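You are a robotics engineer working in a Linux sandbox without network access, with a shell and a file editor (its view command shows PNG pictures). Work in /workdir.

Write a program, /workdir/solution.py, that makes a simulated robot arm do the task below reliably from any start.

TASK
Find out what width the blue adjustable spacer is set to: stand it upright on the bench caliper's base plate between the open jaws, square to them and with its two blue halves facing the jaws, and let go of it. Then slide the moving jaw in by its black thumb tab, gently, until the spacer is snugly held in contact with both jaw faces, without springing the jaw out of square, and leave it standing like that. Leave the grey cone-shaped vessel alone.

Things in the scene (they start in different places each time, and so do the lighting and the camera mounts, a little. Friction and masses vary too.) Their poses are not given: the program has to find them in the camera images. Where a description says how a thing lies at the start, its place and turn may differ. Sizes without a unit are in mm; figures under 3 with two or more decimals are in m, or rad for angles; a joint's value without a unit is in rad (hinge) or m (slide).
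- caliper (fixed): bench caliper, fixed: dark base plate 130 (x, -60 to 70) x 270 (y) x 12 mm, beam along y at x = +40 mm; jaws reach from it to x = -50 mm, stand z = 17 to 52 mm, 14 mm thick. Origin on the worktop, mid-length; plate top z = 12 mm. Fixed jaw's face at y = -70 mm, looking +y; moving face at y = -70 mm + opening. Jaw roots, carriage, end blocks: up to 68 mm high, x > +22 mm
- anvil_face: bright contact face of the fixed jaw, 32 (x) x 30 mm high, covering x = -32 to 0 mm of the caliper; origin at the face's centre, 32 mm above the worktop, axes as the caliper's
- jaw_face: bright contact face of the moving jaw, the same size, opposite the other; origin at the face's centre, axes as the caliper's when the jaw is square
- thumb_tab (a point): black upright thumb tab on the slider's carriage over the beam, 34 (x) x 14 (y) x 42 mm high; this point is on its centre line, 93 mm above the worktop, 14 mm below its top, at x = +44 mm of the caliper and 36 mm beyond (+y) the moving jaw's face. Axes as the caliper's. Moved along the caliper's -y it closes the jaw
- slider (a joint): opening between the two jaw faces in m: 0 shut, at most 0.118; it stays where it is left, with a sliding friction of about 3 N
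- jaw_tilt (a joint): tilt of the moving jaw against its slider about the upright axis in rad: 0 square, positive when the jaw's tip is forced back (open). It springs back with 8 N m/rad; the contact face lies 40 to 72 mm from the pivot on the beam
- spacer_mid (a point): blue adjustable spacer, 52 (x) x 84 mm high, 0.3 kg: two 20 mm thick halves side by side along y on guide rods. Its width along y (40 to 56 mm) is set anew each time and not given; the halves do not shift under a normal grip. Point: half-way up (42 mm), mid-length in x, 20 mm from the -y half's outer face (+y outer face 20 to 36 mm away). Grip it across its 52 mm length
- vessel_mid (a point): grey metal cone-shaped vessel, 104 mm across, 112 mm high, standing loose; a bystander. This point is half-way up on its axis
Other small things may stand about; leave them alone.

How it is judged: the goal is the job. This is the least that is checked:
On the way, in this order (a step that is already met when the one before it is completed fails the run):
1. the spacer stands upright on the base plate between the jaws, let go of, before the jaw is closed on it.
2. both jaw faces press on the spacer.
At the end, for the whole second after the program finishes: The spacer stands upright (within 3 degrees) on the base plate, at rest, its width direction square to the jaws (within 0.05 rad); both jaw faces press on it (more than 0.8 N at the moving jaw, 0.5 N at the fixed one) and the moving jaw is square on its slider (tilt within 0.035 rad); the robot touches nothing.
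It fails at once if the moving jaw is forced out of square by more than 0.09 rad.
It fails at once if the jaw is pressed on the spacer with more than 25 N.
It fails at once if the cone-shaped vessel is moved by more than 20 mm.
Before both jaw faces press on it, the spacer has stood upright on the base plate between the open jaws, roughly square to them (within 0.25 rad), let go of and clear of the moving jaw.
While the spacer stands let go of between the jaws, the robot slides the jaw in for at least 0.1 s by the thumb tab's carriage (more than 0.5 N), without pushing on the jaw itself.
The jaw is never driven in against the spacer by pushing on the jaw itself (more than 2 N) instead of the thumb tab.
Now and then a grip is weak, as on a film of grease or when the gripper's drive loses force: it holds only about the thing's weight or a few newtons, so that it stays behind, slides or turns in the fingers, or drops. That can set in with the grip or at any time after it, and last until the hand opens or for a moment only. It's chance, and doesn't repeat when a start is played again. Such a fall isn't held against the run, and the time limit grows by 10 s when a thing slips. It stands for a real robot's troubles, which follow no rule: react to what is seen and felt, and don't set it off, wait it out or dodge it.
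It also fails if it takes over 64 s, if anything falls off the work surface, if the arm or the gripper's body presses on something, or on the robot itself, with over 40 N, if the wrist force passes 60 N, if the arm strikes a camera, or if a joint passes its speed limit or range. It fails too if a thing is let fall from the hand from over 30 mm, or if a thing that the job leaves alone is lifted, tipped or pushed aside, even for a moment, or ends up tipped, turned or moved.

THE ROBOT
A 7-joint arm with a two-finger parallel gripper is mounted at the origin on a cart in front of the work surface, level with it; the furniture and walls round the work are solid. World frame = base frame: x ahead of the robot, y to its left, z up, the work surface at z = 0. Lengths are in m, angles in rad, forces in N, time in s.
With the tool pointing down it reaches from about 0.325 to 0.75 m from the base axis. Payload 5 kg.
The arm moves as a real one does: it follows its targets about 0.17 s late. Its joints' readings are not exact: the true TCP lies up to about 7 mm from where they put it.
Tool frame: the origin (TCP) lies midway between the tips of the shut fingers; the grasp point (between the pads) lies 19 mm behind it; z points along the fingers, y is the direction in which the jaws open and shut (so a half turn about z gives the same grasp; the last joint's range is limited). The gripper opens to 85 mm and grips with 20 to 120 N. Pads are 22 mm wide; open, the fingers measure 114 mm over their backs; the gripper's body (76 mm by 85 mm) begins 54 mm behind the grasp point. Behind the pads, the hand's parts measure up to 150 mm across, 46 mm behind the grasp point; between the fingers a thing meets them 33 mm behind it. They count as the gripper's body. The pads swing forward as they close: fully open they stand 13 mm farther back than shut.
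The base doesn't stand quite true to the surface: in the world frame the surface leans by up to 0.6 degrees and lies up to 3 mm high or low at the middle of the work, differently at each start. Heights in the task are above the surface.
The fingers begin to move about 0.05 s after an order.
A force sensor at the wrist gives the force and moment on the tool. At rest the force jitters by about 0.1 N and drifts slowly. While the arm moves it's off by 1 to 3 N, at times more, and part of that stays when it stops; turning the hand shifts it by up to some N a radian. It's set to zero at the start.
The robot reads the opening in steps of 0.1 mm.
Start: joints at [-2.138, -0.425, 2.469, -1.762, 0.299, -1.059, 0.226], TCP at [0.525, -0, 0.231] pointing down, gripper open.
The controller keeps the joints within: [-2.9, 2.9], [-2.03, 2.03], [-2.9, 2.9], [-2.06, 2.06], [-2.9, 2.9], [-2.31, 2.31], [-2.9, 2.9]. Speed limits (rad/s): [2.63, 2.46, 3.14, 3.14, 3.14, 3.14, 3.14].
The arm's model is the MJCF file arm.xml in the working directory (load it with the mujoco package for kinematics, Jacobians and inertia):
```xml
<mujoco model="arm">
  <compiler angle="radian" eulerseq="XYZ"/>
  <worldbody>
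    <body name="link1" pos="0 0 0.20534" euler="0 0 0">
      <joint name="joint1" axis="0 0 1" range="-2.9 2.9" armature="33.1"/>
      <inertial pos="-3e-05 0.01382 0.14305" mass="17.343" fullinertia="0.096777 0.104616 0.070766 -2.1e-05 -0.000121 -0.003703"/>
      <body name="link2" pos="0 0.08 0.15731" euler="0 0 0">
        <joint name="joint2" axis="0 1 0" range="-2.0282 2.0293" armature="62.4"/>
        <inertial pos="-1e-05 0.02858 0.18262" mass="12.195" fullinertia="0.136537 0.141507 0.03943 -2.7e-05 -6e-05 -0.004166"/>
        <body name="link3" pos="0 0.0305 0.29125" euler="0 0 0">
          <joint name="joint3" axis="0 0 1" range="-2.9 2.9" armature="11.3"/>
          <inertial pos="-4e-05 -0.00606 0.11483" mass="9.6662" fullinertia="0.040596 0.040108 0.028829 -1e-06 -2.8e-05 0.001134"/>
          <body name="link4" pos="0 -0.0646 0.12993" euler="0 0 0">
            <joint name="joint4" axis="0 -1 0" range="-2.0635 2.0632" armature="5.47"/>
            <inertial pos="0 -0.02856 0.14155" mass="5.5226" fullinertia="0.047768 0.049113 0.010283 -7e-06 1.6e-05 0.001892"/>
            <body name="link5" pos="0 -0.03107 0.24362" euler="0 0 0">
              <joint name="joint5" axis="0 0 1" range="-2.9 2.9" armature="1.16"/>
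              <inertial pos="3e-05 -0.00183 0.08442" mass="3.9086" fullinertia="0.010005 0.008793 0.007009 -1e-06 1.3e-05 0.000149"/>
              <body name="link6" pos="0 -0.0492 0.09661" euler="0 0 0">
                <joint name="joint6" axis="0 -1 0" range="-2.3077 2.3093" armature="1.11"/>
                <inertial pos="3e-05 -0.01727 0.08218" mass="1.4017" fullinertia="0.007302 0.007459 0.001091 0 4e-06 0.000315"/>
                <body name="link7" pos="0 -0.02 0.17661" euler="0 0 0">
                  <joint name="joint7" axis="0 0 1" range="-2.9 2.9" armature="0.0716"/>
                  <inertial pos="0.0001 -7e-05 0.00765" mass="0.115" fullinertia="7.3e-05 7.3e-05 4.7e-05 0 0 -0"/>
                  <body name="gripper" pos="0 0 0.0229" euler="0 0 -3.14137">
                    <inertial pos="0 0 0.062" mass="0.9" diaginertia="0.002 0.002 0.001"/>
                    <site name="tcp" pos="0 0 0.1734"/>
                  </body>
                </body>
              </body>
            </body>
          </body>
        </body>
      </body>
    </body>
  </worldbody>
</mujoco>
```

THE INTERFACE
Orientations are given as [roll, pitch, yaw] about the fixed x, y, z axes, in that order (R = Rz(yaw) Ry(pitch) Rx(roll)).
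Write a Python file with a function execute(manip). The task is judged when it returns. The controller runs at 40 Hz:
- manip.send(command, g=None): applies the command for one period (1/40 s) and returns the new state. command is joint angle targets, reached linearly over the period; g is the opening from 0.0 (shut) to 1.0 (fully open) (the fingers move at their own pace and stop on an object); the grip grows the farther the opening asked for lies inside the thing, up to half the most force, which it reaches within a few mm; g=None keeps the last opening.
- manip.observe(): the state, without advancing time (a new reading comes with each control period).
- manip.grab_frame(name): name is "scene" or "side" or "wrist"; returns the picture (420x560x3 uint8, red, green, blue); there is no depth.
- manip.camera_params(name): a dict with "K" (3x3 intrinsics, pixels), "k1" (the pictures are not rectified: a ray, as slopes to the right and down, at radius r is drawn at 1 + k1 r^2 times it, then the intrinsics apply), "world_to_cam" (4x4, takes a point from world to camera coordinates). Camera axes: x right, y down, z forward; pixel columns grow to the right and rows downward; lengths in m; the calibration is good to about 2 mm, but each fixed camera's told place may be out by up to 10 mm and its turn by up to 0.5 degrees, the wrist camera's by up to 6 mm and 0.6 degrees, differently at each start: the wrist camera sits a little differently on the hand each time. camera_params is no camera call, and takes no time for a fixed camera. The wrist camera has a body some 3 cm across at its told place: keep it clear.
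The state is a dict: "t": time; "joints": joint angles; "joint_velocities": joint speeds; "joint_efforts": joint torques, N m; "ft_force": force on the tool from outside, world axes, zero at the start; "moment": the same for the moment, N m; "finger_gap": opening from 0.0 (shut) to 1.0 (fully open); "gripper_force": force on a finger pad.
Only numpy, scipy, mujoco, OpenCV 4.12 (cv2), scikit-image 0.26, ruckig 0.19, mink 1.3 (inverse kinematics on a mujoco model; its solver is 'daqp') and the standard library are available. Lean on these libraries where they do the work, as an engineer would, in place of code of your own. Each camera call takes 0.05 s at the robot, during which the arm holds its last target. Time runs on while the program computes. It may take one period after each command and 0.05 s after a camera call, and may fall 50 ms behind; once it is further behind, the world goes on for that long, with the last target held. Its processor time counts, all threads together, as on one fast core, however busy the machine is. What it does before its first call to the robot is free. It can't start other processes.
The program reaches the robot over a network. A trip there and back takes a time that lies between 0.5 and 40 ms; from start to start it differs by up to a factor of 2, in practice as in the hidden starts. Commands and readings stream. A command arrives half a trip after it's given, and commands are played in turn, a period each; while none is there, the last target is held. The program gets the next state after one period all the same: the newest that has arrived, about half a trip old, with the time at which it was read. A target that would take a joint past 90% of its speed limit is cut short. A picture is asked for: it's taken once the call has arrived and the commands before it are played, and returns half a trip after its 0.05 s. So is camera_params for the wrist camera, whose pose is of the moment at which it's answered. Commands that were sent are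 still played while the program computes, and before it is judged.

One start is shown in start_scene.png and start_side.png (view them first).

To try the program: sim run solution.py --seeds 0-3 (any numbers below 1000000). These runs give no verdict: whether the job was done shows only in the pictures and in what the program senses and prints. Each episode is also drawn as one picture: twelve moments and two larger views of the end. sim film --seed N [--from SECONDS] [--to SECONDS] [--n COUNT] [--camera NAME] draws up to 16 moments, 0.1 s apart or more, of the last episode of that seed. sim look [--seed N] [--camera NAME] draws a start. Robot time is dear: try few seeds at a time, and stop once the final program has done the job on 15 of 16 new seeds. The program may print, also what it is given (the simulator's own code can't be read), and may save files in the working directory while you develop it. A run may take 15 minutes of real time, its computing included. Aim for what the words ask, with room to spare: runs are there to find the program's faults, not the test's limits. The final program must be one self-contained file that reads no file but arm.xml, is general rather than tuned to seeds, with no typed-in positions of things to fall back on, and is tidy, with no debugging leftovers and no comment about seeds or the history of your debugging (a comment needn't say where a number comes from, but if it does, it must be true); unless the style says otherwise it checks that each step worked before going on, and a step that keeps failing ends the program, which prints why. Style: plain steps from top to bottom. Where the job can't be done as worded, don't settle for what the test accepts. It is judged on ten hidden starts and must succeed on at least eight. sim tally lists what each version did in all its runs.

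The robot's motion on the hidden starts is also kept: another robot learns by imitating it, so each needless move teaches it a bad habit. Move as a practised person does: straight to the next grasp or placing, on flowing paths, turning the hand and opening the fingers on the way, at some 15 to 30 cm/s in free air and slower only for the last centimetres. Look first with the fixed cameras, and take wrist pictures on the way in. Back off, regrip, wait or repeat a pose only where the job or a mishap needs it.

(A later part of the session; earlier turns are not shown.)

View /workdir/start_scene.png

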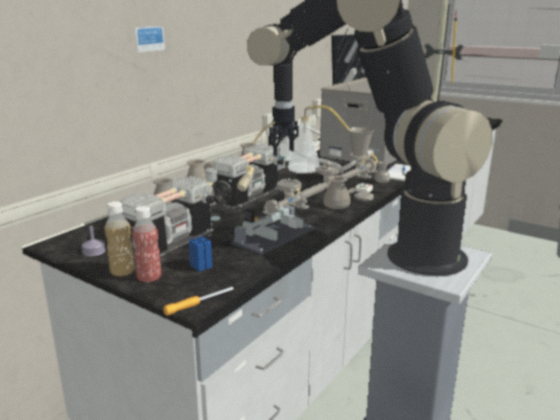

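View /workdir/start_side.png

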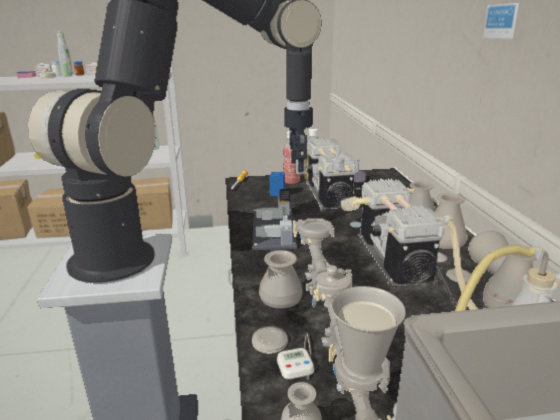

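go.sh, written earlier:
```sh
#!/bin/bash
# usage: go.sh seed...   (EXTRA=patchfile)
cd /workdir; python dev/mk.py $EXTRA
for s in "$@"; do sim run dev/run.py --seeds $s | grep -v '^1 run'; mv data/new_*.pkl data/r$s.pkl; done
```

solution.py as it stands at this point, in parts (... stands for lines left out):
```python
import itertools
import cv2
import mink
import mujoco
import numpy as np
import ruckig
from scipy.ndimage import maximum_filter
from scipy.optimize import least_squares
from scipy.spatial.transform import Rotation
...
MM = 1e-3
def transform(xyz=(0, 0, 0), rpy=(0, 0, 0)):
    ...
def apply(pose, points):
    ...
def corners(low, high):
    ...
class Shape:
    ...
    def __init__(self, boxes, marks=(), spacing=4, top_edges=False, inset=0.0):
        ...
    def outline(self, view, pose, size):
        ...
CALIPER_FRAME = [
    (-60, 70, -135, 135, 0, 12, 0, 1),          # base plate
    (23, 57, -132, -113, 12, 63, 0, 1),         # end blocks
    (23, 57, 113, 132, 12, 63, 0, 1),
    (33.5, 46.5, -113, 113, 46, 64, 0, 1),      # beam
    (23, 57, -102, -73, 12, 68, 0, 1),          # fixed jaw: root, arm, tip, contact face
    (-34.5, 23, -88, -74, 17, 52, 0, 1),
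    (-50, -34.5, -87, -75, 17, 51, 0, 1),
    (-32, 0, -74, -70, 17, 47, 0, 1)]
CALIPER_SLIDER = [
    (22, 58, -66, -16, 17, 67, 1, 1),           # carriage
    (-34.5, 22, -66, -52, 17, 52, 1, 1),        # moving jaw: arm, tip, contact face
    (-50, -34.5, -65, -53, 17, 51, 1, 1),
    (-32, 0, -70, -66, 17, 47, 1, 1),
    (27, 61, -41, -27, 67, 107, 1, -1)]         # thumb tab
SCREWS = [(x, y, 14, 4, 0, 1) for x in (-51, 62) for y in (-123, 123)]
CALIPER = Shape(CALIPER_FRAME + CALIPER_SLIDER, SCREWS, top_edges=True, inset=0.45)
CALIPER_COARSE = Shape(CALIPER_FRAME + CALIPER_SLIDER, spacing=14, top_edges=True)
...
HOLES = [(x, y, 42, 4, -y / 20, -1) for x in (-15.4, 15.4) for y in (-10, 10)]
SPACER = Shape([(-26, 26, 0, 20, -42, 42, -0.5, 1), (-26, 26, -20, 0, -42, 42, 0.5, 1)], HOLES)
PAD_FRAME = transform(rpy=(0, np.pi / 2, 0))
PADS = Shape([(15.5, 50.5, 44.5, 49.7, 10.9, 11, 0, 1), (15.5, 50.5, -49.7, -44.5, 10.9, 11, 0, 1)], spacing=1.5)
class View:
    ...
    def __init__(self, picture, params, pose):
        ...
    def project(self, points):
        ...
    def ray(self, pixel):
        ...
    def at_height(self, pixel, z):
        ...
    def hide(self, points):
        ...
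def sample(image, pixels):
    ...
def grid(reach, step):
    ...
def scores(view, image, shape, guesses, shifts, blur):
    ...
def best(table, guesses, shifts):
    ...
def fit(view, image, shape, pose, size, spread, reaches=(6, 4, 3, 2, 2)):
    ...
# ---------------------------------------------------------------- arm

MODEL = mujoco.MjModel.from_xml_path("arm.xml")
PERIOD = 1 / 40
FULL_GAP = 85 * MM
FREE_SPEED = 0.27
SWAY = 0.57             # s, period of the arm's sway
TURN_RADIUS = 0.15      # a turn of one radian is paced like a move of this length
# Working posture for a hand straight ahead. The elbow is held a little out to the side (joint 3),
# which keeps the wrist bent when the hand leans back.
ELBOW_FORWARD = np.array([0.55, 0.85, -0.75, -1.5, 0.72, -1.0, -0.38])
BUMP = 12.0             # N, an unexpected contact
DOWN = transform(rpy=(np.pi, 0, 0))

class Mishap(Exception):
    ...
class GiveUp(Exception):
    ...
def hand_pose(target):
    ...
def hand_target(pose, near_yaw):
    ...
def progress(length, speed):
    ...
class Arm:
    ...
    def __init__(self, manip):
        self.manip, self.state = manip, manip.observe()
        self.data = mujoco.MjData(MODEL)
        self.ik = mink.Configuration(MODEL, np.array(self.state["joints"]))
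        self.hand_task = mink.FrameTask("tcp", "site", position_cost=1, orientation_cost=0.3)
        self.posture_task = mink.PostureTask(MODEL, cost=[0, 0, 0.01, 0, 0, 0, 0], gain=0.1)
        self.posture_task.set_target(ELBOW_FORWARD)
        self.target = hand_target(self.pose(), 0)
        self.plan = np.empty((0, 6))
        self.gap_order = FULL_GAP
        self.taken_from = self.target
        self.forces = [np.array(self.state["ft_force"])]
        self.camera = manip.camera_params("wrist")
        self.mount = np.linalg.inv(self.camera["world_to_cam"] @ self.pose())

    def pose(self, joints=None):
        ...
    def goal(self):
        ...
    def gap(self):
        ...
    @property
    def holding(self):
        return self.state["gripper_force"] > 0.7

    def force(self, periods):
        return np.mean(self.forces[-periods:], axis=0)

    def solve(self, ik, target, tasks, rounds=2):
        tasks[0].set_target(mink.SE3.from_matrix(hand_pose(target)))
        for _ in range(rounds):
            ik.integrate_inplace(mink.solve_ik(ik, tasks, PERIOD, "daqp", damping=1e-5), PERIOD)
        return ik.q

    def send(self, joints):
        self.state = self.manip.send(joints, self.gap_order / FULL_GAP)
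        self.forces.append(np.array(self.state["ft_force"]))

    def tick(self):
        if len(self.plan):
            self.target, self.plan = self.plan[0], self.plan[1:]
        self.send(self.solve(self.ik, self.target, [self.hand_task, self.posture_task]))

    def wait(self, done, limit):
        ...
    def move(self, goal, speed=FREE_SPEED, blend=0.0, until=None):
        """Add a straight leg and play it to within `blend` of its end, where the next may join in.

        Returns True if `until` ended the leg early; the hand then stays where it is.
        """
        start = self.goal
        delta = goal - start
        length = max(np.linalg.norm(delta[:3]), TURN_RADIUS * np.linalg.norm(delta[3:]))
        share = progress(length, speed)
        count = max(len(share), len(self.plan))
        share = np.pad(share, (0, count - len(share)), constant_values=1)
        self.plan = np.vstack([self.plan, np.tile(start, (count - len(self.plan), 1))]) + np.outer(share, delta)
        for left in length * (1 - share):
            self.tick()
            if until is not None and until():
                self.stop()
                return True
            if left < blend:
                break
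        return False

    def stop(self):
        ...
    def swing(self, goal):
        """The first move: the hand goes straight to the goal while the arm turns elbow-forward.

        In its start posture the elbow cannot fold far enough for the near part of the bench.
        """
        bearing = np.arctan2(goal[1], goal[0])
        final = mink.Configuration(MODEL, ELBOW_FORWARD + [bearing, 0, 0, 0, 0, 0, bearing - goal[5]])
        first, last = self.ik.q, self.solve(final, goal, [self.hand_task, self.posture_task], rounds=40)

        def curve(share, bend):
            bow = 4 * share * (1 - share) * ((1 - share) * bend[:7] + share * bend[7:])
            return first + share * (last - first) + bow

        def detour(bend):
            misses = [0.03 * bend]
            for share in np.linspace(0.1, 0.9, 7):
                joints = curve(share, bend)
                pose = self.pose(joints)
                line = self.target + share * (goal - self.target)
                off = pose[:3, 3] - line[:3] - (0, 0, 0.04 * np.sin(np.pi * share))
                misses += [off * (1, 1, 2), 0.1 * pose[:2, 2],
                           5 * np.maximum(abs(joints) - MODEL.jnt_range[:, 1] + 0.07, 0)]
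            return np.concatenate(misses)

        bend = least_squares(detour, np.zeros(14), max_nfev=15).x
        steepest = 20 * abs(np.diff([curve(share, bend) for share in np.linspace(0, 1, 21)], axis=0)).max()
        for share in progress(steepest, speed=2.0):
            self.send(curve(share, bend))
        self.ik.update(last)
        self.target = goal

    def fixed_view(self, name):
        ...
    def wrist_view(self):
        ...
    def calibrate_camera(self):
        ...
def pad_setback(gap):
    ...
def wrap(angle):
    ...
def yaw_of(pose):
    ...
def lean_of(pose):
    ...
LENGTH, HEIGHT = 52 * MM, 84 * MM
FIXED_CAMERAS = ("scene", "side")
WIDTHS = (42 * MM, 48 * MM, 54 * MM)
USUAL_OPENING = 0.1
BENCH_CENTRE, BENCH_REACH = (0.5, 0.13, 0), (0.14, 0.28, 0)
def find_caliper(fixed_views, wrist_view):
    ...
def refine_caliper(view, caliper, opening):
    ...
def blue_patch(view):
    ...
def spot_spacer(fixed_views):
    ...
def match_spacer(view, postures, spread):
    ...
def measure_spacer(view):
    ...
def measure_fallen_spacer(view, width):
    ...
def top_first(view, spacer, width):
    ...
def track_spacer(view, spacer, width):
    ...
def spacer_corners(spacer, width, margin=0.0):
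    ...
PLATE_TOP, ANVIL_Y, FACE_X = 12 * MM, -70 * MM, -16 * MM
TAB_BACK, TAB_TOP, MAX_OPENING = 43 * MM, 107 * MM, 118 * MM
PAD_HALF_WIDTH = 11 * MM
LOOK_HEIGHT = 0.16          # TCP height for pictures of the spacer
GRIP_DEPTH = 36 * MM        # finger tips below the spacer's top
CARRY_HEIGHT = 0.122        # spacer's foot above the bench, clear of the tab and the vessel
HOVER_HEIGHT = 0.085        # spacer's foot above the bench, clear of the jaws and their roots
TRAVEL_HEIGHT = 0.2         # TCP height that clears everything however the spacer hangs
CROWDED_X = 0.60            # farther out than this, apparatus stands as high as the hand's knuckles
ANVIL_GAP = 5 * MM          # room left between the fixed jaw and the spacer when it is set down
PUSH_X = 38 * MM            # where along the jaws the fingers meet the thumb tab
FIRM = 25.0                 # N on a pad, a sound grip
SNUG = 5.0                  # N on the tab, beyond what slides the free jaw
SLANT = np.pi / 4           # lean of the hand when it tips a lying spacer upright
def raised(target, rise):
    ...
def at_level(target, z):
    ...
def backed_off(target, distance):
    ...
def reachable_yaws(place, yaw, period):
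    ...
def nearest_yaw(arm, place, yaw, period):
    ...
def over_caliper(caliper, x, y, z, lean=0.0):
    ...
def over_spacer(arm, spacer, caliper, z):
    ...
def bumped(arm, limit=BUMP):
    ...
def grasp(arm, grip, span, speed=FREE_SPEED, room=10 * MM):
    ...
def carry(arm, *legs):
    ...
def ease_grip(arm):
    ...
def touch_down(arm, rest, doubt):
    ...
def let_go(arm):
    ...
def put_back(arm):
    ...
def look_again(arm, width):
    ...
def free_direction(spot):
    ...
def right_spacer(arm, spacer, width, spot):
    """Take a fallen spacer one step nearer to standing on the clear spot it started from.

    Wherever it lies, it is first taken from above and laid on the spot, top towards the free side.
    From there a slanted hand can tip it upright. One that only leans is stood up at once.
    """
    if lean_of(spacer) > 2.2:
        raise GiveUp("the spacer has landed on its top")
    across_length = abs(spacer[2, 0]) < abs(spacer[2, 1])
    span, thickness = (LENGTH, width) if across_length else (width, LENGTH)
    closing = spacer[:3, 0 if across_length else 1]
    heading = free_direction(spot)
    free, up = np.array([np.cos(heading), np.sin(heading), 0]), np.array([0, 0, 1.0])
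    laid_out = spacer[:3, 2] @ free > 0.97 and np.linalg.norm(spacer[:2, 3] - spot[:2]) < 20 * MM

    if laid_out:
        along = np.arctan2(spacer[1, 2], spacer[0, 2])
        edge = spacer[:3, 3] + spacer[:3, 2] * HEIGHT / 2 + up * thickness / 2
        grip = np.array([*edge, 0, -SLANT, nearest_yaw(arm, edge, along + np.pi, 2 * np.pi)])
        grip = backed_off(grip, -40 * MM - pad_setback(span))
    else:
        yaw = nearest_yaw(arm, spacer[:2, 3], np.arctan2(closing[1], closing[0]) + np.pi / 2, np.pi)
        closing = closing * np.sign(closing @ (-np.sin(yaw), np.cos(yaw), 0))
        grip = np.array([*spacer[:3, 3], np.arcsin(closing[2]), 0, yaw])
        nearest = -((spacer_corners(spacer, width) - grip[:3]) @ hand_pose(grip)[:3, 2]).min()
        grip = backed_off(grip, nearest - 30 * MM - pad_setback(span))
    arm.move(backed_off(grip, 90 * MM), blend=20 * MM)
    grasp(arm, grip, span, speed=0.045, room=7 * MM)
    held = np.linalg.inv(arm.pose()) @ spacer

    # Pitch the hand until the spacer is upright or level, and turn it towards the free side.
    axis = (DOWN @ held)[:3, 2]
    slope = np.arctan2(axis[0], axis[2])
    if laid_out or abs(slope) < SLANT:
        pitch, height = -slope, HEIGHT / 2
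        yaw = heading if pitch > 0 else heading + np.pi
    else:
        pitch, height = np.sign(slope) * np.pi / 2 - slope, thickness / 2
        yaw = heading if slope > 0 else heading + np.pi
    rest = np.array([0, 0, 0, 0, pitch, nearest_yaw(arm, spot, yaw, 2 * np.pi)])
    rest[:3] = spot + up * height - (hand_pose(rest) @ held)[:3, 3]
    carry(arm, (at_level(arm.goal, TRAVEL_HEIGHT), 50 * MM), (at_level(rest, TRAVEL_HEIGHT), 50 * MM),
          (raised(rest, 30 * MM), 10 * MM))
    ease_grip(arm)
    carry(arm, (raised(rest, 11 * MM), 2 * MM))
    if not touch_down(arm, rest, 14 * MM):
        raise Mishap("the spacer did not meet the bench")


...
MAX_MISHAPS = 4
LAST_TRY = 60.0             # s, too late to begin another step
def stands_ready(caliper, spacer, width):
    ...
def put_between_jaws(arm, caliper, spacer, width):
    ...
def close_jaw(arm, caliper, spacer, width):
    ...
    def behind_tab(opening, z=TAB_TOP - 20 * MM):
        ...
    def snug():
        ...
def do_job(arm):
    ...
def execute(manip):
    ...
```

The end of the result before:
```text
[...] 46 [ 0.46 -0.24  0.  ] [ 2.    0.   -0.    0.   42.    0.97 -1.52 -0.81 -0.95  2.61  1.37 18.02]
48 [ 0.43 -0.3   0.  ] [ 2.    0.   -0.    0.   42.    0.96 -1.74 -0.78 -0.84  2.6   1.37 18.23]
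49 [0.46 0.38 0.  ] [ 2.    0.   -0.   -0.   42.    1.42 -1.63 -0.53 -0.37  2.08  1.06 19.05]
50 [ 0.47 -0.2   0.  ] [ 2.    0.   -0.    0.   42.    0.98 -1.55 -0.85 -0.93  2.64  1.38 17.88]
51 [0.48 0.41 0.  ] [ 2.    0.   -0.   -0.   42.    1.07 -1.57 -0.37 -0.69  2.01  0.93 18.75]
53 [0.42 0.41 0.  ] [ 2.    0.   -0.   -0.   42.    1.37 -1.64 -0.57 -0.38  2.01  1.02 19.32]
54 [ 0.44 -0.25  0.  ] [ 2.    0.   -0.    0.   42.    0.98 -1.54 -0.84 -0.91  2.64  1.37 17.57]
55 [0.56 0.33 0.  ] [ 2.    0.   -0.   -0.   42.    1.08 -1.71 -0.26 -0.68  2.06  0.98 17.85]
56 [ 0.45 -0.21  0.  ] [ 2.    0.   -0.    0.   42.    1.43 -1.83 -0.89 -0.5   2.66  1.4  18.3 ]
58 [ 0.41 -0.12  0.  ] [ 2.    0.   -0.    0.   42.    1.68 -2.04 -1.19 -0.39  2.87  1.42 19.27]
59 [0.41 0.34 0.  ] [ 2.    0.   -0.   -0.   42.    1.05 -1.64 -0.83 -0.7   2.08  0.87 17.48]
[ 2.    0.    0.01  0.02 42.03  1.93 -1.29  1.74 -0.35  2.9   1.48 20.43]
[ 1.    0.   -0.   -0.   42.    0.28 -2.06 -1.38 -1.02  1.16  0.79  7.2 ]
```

```bash
cd /workdir; python - <<'E'
s=open('solution.py').read()
def R(a,b,n=1):
    global s
    assert s.count(a)>=1,a
    s=s.replace(a,b)
R("TURN_RADIUS = 0.15      # a turn of one radian is paced like a move of this length","PACE = np.array([1, 1, 1, 0.4, 0.4, 0.15])      # a radian of tilt or turn is paced like so many metres")
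R("length = max(np.linalg.norm(delta[:3]), TURN_RADIUS * np.linalg.norm(delta[3:]))","length = max(np.linalg.norm(part) for part in np.split(PACE * delta, 2))")
R("        self.target = hand_target(self.pose(), 0)\n","        self.limits = [mink.ConfigurationLimit(MODEL, gain=0.2, min_distance_from_limits=0.03)]\n        self.target = hand_target(self.pose(), 0)\n")
R('''    def solve(self, ik, target, tasks, rounds=2):
        tasks[0].set_target(mink.SE3.from_matrix(hand_pose(target)))
        for _ in range(rounds):
            ik.integrate_inplace(mink.solve_ik(ik, tasks, PERIOD, "daqp", damping=1e-5), PERIOD)
        return ik.q
''','''    def solve(self, ik, target, rounds=2):
        self.hand_task.set_target(mink.SE3.from_matrix(hand_pose(target)))
        tasks = [self.hand_task, self.posture_task]
        for _ in range(rounds):
            ik.integrate_inplace(mink.solve_ik(ik, tasks, PERIOD, "daqp", damping=1e-5, limits=self.limits), PERIOD)
        return ik.q
''')
R(", [self.hand_task, self.posture_task]))","))");R("goal, [self.hand_task, self.posture_task], rounds","goal, rounds")
R("""    carry(arm, (at_level(arm.goal, TRAVEL_HEIGHT), 50 * MM), (at_level(rest, TRAVEL_HEIGHT), 50 * MM),
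          (raised(rest, 30 * MM), 10 * MM))""","""    level = LOOK_HEIGHT - 30 * MM if laid_out else TRAVEL_HEIGHT
    carry(arm, (at_level(arm.goal, level), 30 * MM), (at_level(rest, level), 30 * MM), (raised(rest, 30 * MM), 10 * MM))""")
open('solution.py','w').write(s)
E
OMP_NUM_THREADS=1 python dev/kt5.py | tail -n +7;  EXTRA=dev/x.py dev/go.sh 13; python dev/show.py 13 | sed 's/fit SPACER//g'
```

```text
1 [0.5  0.39 0.  ] [ 2.    0.   -0.   -0.   42.    1.27 -1.56 -0.46 -0.36  2.14  1.08 21.95]
4 [ 0.43 -0.24  0.  ] [ 2.    0.   -0.    0.   42.    1.23 -1.84 -0.96 -0.5   2.67  1.4  21.48]
5 [0.51 0.35 0.  ] [ 2.    0.   -0.   -0.   42.    1.26 -1.59 -0.52 -0.36  2.12  1.09 21.3 ]
8 [ 0.37 -0.15  0.  ] [ 2.    0.   -0.   -0.   42.    1.64 -2.03 -1.26 -0.44  2.87  1.67 22.25]
11 [0.42 0.42 0.  ] [ 2.    0.   -0.   -0.   42.    1.22 -1.63 -0.62 -0.37  2.07  1.04 22.12]
12 [ 0.41 -0.13  0.  ] [ 1.    0.   -0.    0.   42.    1.18 -1.89 -1.38 -0.66  2.68  1.17  8.85]
13 [0.56 0.36 0.  ] [ 2.    0.   -0.   -0.   42.    1.3  -1.51 -0.28 -0.36  2.11  1.11 22.82]
14 [ 0.41 -0.17  0.  ] [ 2.    0.   -0.    0.   42.    1.41 -1.99 -1.17 -0.42  2.81  1.43 20.9 ]
15 [0.56 0.43 0.  ] [ 2.    0.   -0.   -0.   42.    0.87 -1.34  0.05 -0.51  2.18  0.83 20.2 ]
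16 [ 0.38 -0.13  0.  ] [ 2.    0.   -0.   -0.   42.    0.79 -1.92 -1.25 -0.74  2.87  1.27 20.82]
18 [ 0.36 -0.17  0.  ] [ 2.    0.   -0.    0.   42.    1.6  -2.03 -1.31 -0.43  2.87  1.59 22.  ]
19 [0.52 0.37 0.  ] [ 2.    0.   -0.   -0.   42.    0.81 -1.45 -0.43 -0.55  2.04  0.89 19.3 ]
20 [ 0.4  -0.23  0.  ] [ 2.    0.   -0.    0.   42.    1.33 -1.93 -1.09 -0.45  2.76  1.41 20.98]
21 [0.55 0.33 0.  ] [ 2.    0.   -0.   -0.   42.    0.81 -1.55 -0.43 -0.55  2.04  0.92 20.4 ]
23 [0.56 0.35 0.  ] [ 2.    0.   -0.   -0.   42.    0.83 -1.4  -0.31 -0.54  2.45  0.81 20.65]
24 [ 0.41 -0.14  0.  ] [ 2.    0.   -0.    0.   42.    1.5  -2.02 -1.23 -0.4   2.86  1.46 21.52]
28 [ 0.47 -0.22  0.  ] [ 2.    0.   -0.    0.   42.    0.88 -1.59 -0.89 -0.89  2.62  1.37 21.45]
29 [0.55 0.41 0.  ] [ 2.    0.   -0.   -0.   42.    1.34 -1.48 -0.17 -0.35  2.22  1.13 21.38]
30 [ 0.46 -0.27  0.  ] [ 2.    0.   -0.    0.   42.    1.16 -1.73 -0.79 -0.55  2.57  1.42 21.95]
33 [0.57 0.38 0.  ] [ 2.    0.   -0.   -0.   42.    0.85 -1.54 -0.19 -0.52  2.13  0.85 20.55]
34 [ 0.43 -0.2   0.  ] [ 2.    0.   -0.    0.   42.    1.3  -1.91 -1.06 -0.47  2.73  1.41 20.95]
35 [0.41 0.35 0.  ] [ 2.    0.   -0.   -0.   42.    1.2  -1.74 -0.84 -0.35  2.08  1.03 21.9 ]
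38 [ 0.44 -0.26  0.  ] [ 2.    0.   -0.    0.   42.    1.18 -1.8  -0.91 -0.53  2.64  1.4  21.95]
40 [ 0.38 -0.13  0.  ] [ 2.    0.   -0.   -0.   42.    0.79 -1.91 -1.21 -0.75  2.87  1.28 20.38]
41 [0.5  0.42 0.  ] [ 2.    0.   -0.   -0.   42.    1.3  -1.52 -0.34 -0.36  2.47  1.1  21.9 ]
42 [ 0.48 -0.16  0.  ] [ 1.    0.   -0.    0.   42.    1.   -1.74 -1.18 -0.76  2.51  1.18  8.8 ]
43 [0.51 0.4  0.  ] [ 2.    0.   -0.   -0.   42.    0.82 -1.42 -0.36 -0.54  2.08  0.83 20.5 ]
45 [0.52 0.41 0.  ] [ 2.    0.   -0.   -0.   42.    1.33 -1.51 -0.29 -0.35  2.2   1.13 22.57]
49 [0.46 0.38 0.  ] [ 2.    0.   -0.   -0.   42.    1.23 -1.63 -0.62 -0.37  2.08  1.06 21.25]
53 [0.42 0.41 0.  ] [ 2.    0.   -0.   -0.   42.    1.19 -1.64 -0.65 -0.38  2.01  1.02 21.77]
55 [0.56 0.33 0.  ] [ 2.    0.   -0.   -0.   42.    0.82 -1.71 -0.39 -0.55  2.06  0.98 20.55]
56 [ 0.45 -0.21  0.  ] [ 2.    0.   -0.    0.   42.    1.23 -1.83 -0.95 -0.51  2.66  1.41 20.55]
58 [ 0.41 -0.12  0.  ] [ 2.    0.   -0.    0.   42.    1.46 -2.03 -1.24 -0.41  2.87  1.43 21.6 ]
[ 2.    0.   -0.    0.   42.    1.64 -1.33  0.05 -0.35  2.87  1.67 22.82]
[ 1.    0.   -0.   -0.   42.    0.23 -2.03 -1.38 -1.02  1.16  0.79  7.95]
seed 13: stopped at 10.80 s: the force at the wrist passed 60 N (10.8 s, 1.2 s of it while the program computed)
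  peaks (forces smoothed over 0.04 s; joint_speed as a share of its limit): {'wrist_N': 74.61, 'joint_speed': 0.64}
  printed:
    Mishap: the spacer slipped out of the hand.
    Mishap: the hand met something on the way to the spacer.
seed 13 drawn, picture: /workdir/pics/film_30_13.png
      fit PADS 0.90;
find_caliper    0.28-0.92 [474.0 201.5 0.0|0.000 0.000 -0.160]
spot_spacer     0.92-0.97 [454.3 -154.9 43.4|0.000 0.000 1.571]       0.99;       0.99;       0.77;       0.57;
measure_spacer  3.91-4.03 [461.4 -150.6 34.5|-0.002 -0.003 1.553] 0.0541
grasp           4.03-5.80 
put_back        7.08-7.22        0.62;       0.61;       0.83;       0.84;       0.84;       0.84;       0.63;       0.61;       0.61;       0.41;       0.42;       0.42;       0.63;       0.29;       0.56;       0.85;
measure_fallen_spacer 8.11-8.27 [503.1 -17.9 18.0|1.513 1.557 2.226]       0.70;       0.65;       0.69;       0.69;       0.69;       0.70;       0.56;       0.65;       0.40;       0.47;       0.69;       0.45;       0.65;       0.63;       0.36;       0.37;
measure_fallen_spacer 9.60-9.78 [505.4 -15.7 24.4|1.454 0.039 -0.865]
look_again      7.22-9.78 [505.4 -15.7 24.4|1.454 0.039 -0.865]
```

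```bash
cd /workdir; python dev/show.py 13 9.8 11 2 | tail -12
```

View /workdir/a.png

View /workdir/pics/film_30_13.png

```text
10.23 [522.4  -3.6 137.3] [531.9   6.8 154.5] [1.  0.6 0.1] gap 85.0/85 F 0
10.28 [519.4  -6.5 132.1] [529.    3.4 149.3] [ 0.1 -0.4  0.8] gap 85.0/85 F 0
10.33 [516.5  -9.4 126.9] [526.   -0.1 144.1] [-0.3 -1.   0.1] gap 85.0/85 F 0
10.38 [513.6 -12.3 121.8] [523.1  -3.3 138.7] [ 0.3 -1.   0.3] gap 85.0/66 F 0
10.43 [511.  -14.9 116.8] [520.1  -6.3 133.4] [ 0.4 -0.6 -0.2] gap 83.6/66 F 0
10.48 [509.  -16.8 112.2] [517.2  -9.1 128.2] [ 0.6 -0.7  0.4] gap 77.3/66 F 0
10.53 [507.9 -17.8 108. ] [514.5 -11.8 123.2] [-0.1 -0.4  1. ] gap 70.6/66 F 0
10.58 [507.5 -18.  104.2] [512.1 -14.3 118.4] [ 0.4 -0.9  0.5] gap 66.3/66 F 0
10.63 [507.3 -17.9 100.7] [510.2 -16.2 114. ] [ 0.8 -1.2 -0.1] gap 66.0/66 F 0
10.68 [507.3 -17.8  97.2] [509.  -17.5 109.8] [ 0.4 -0.7  0.3] gap 66.0/66 F 0
10.73 [507.2 -17.7  93.7] [508.3 -18.1 105.9] [0.3 0.  0.1] gap 66.0/66 F 0
10.78 [507.1 -17.6  90.2] [508.4 -18.6 102.8] [ -6.5   6.1 101.7] gap 66.0/66 F 51
```

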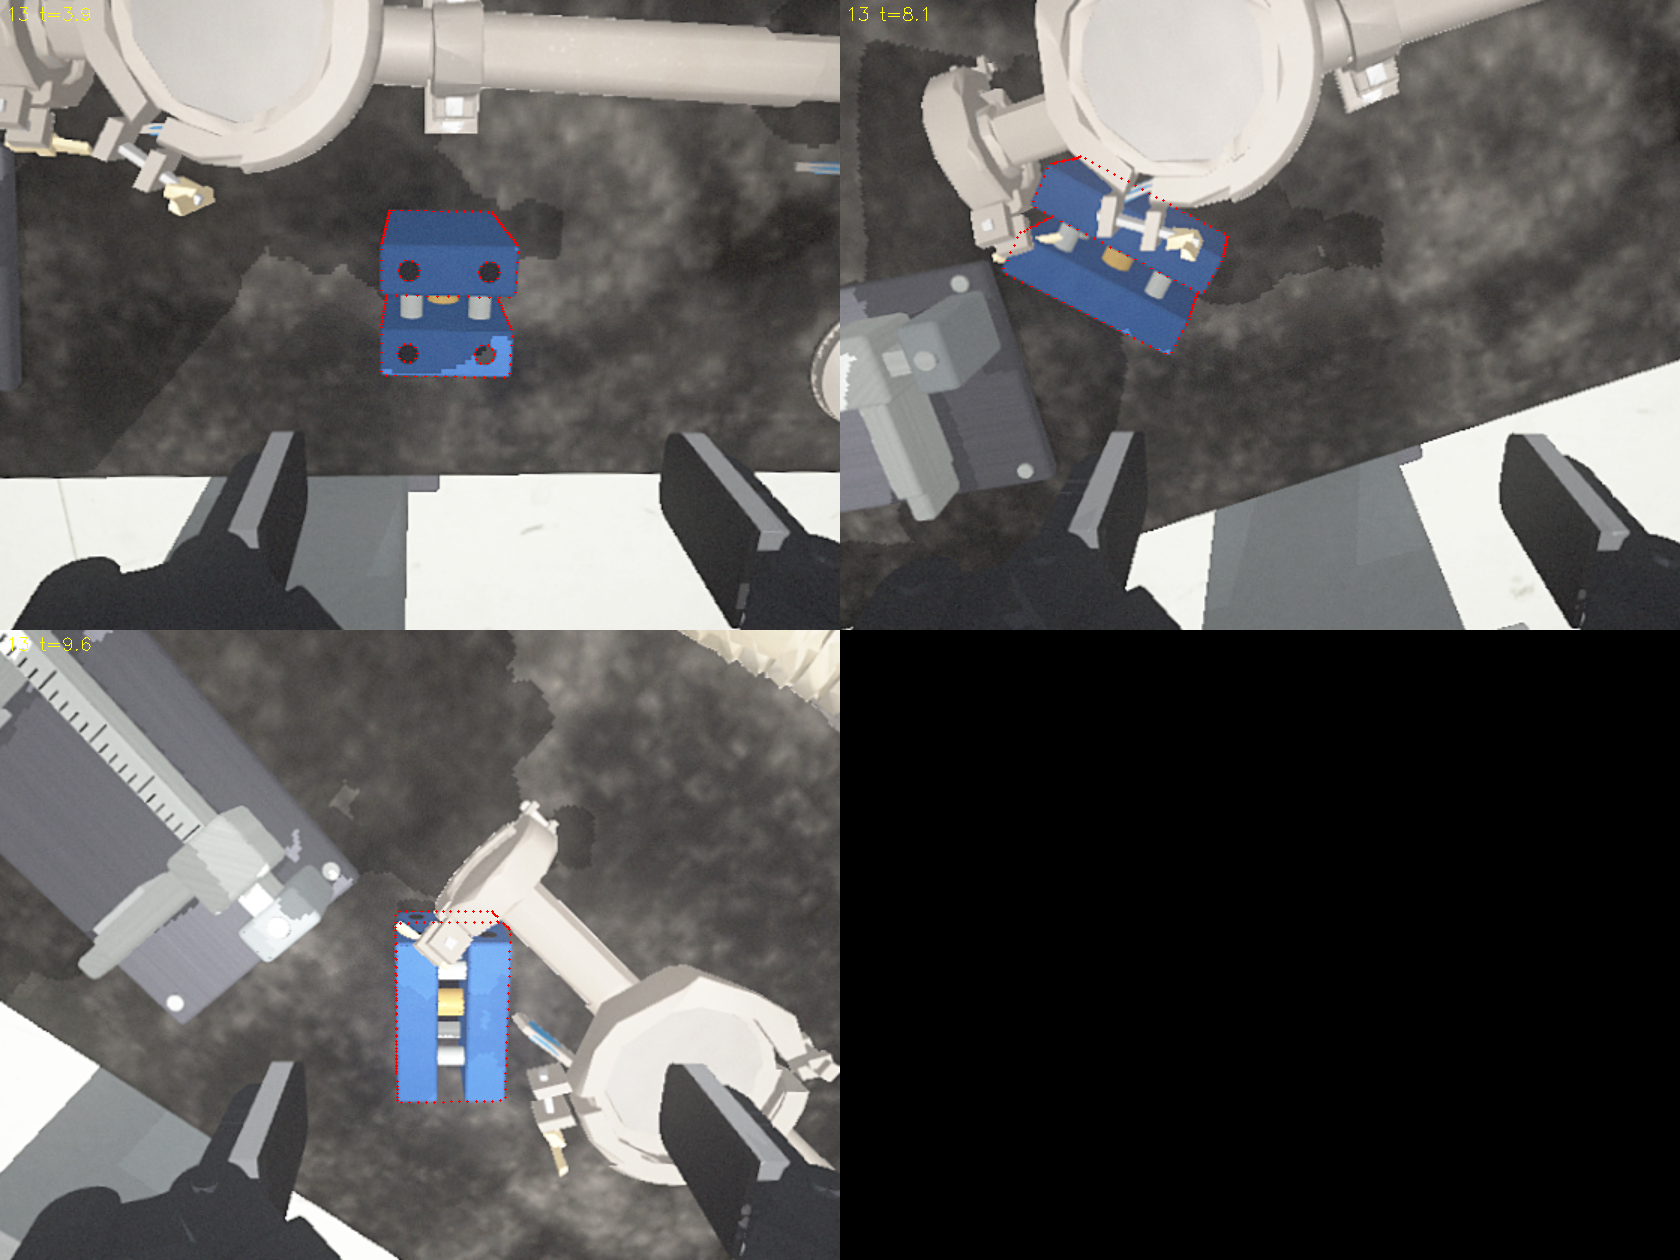

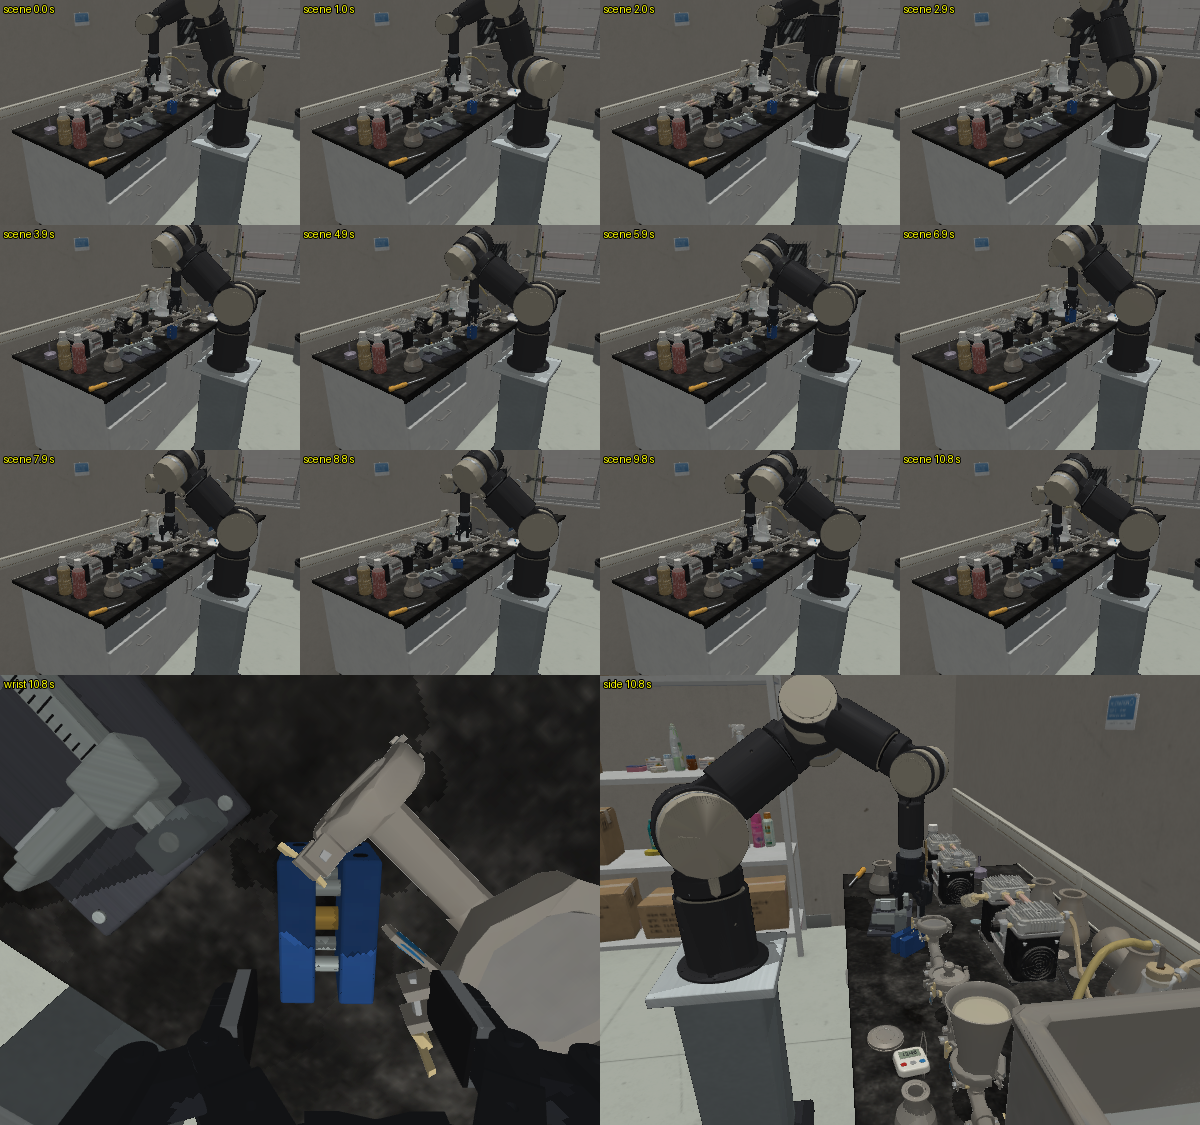

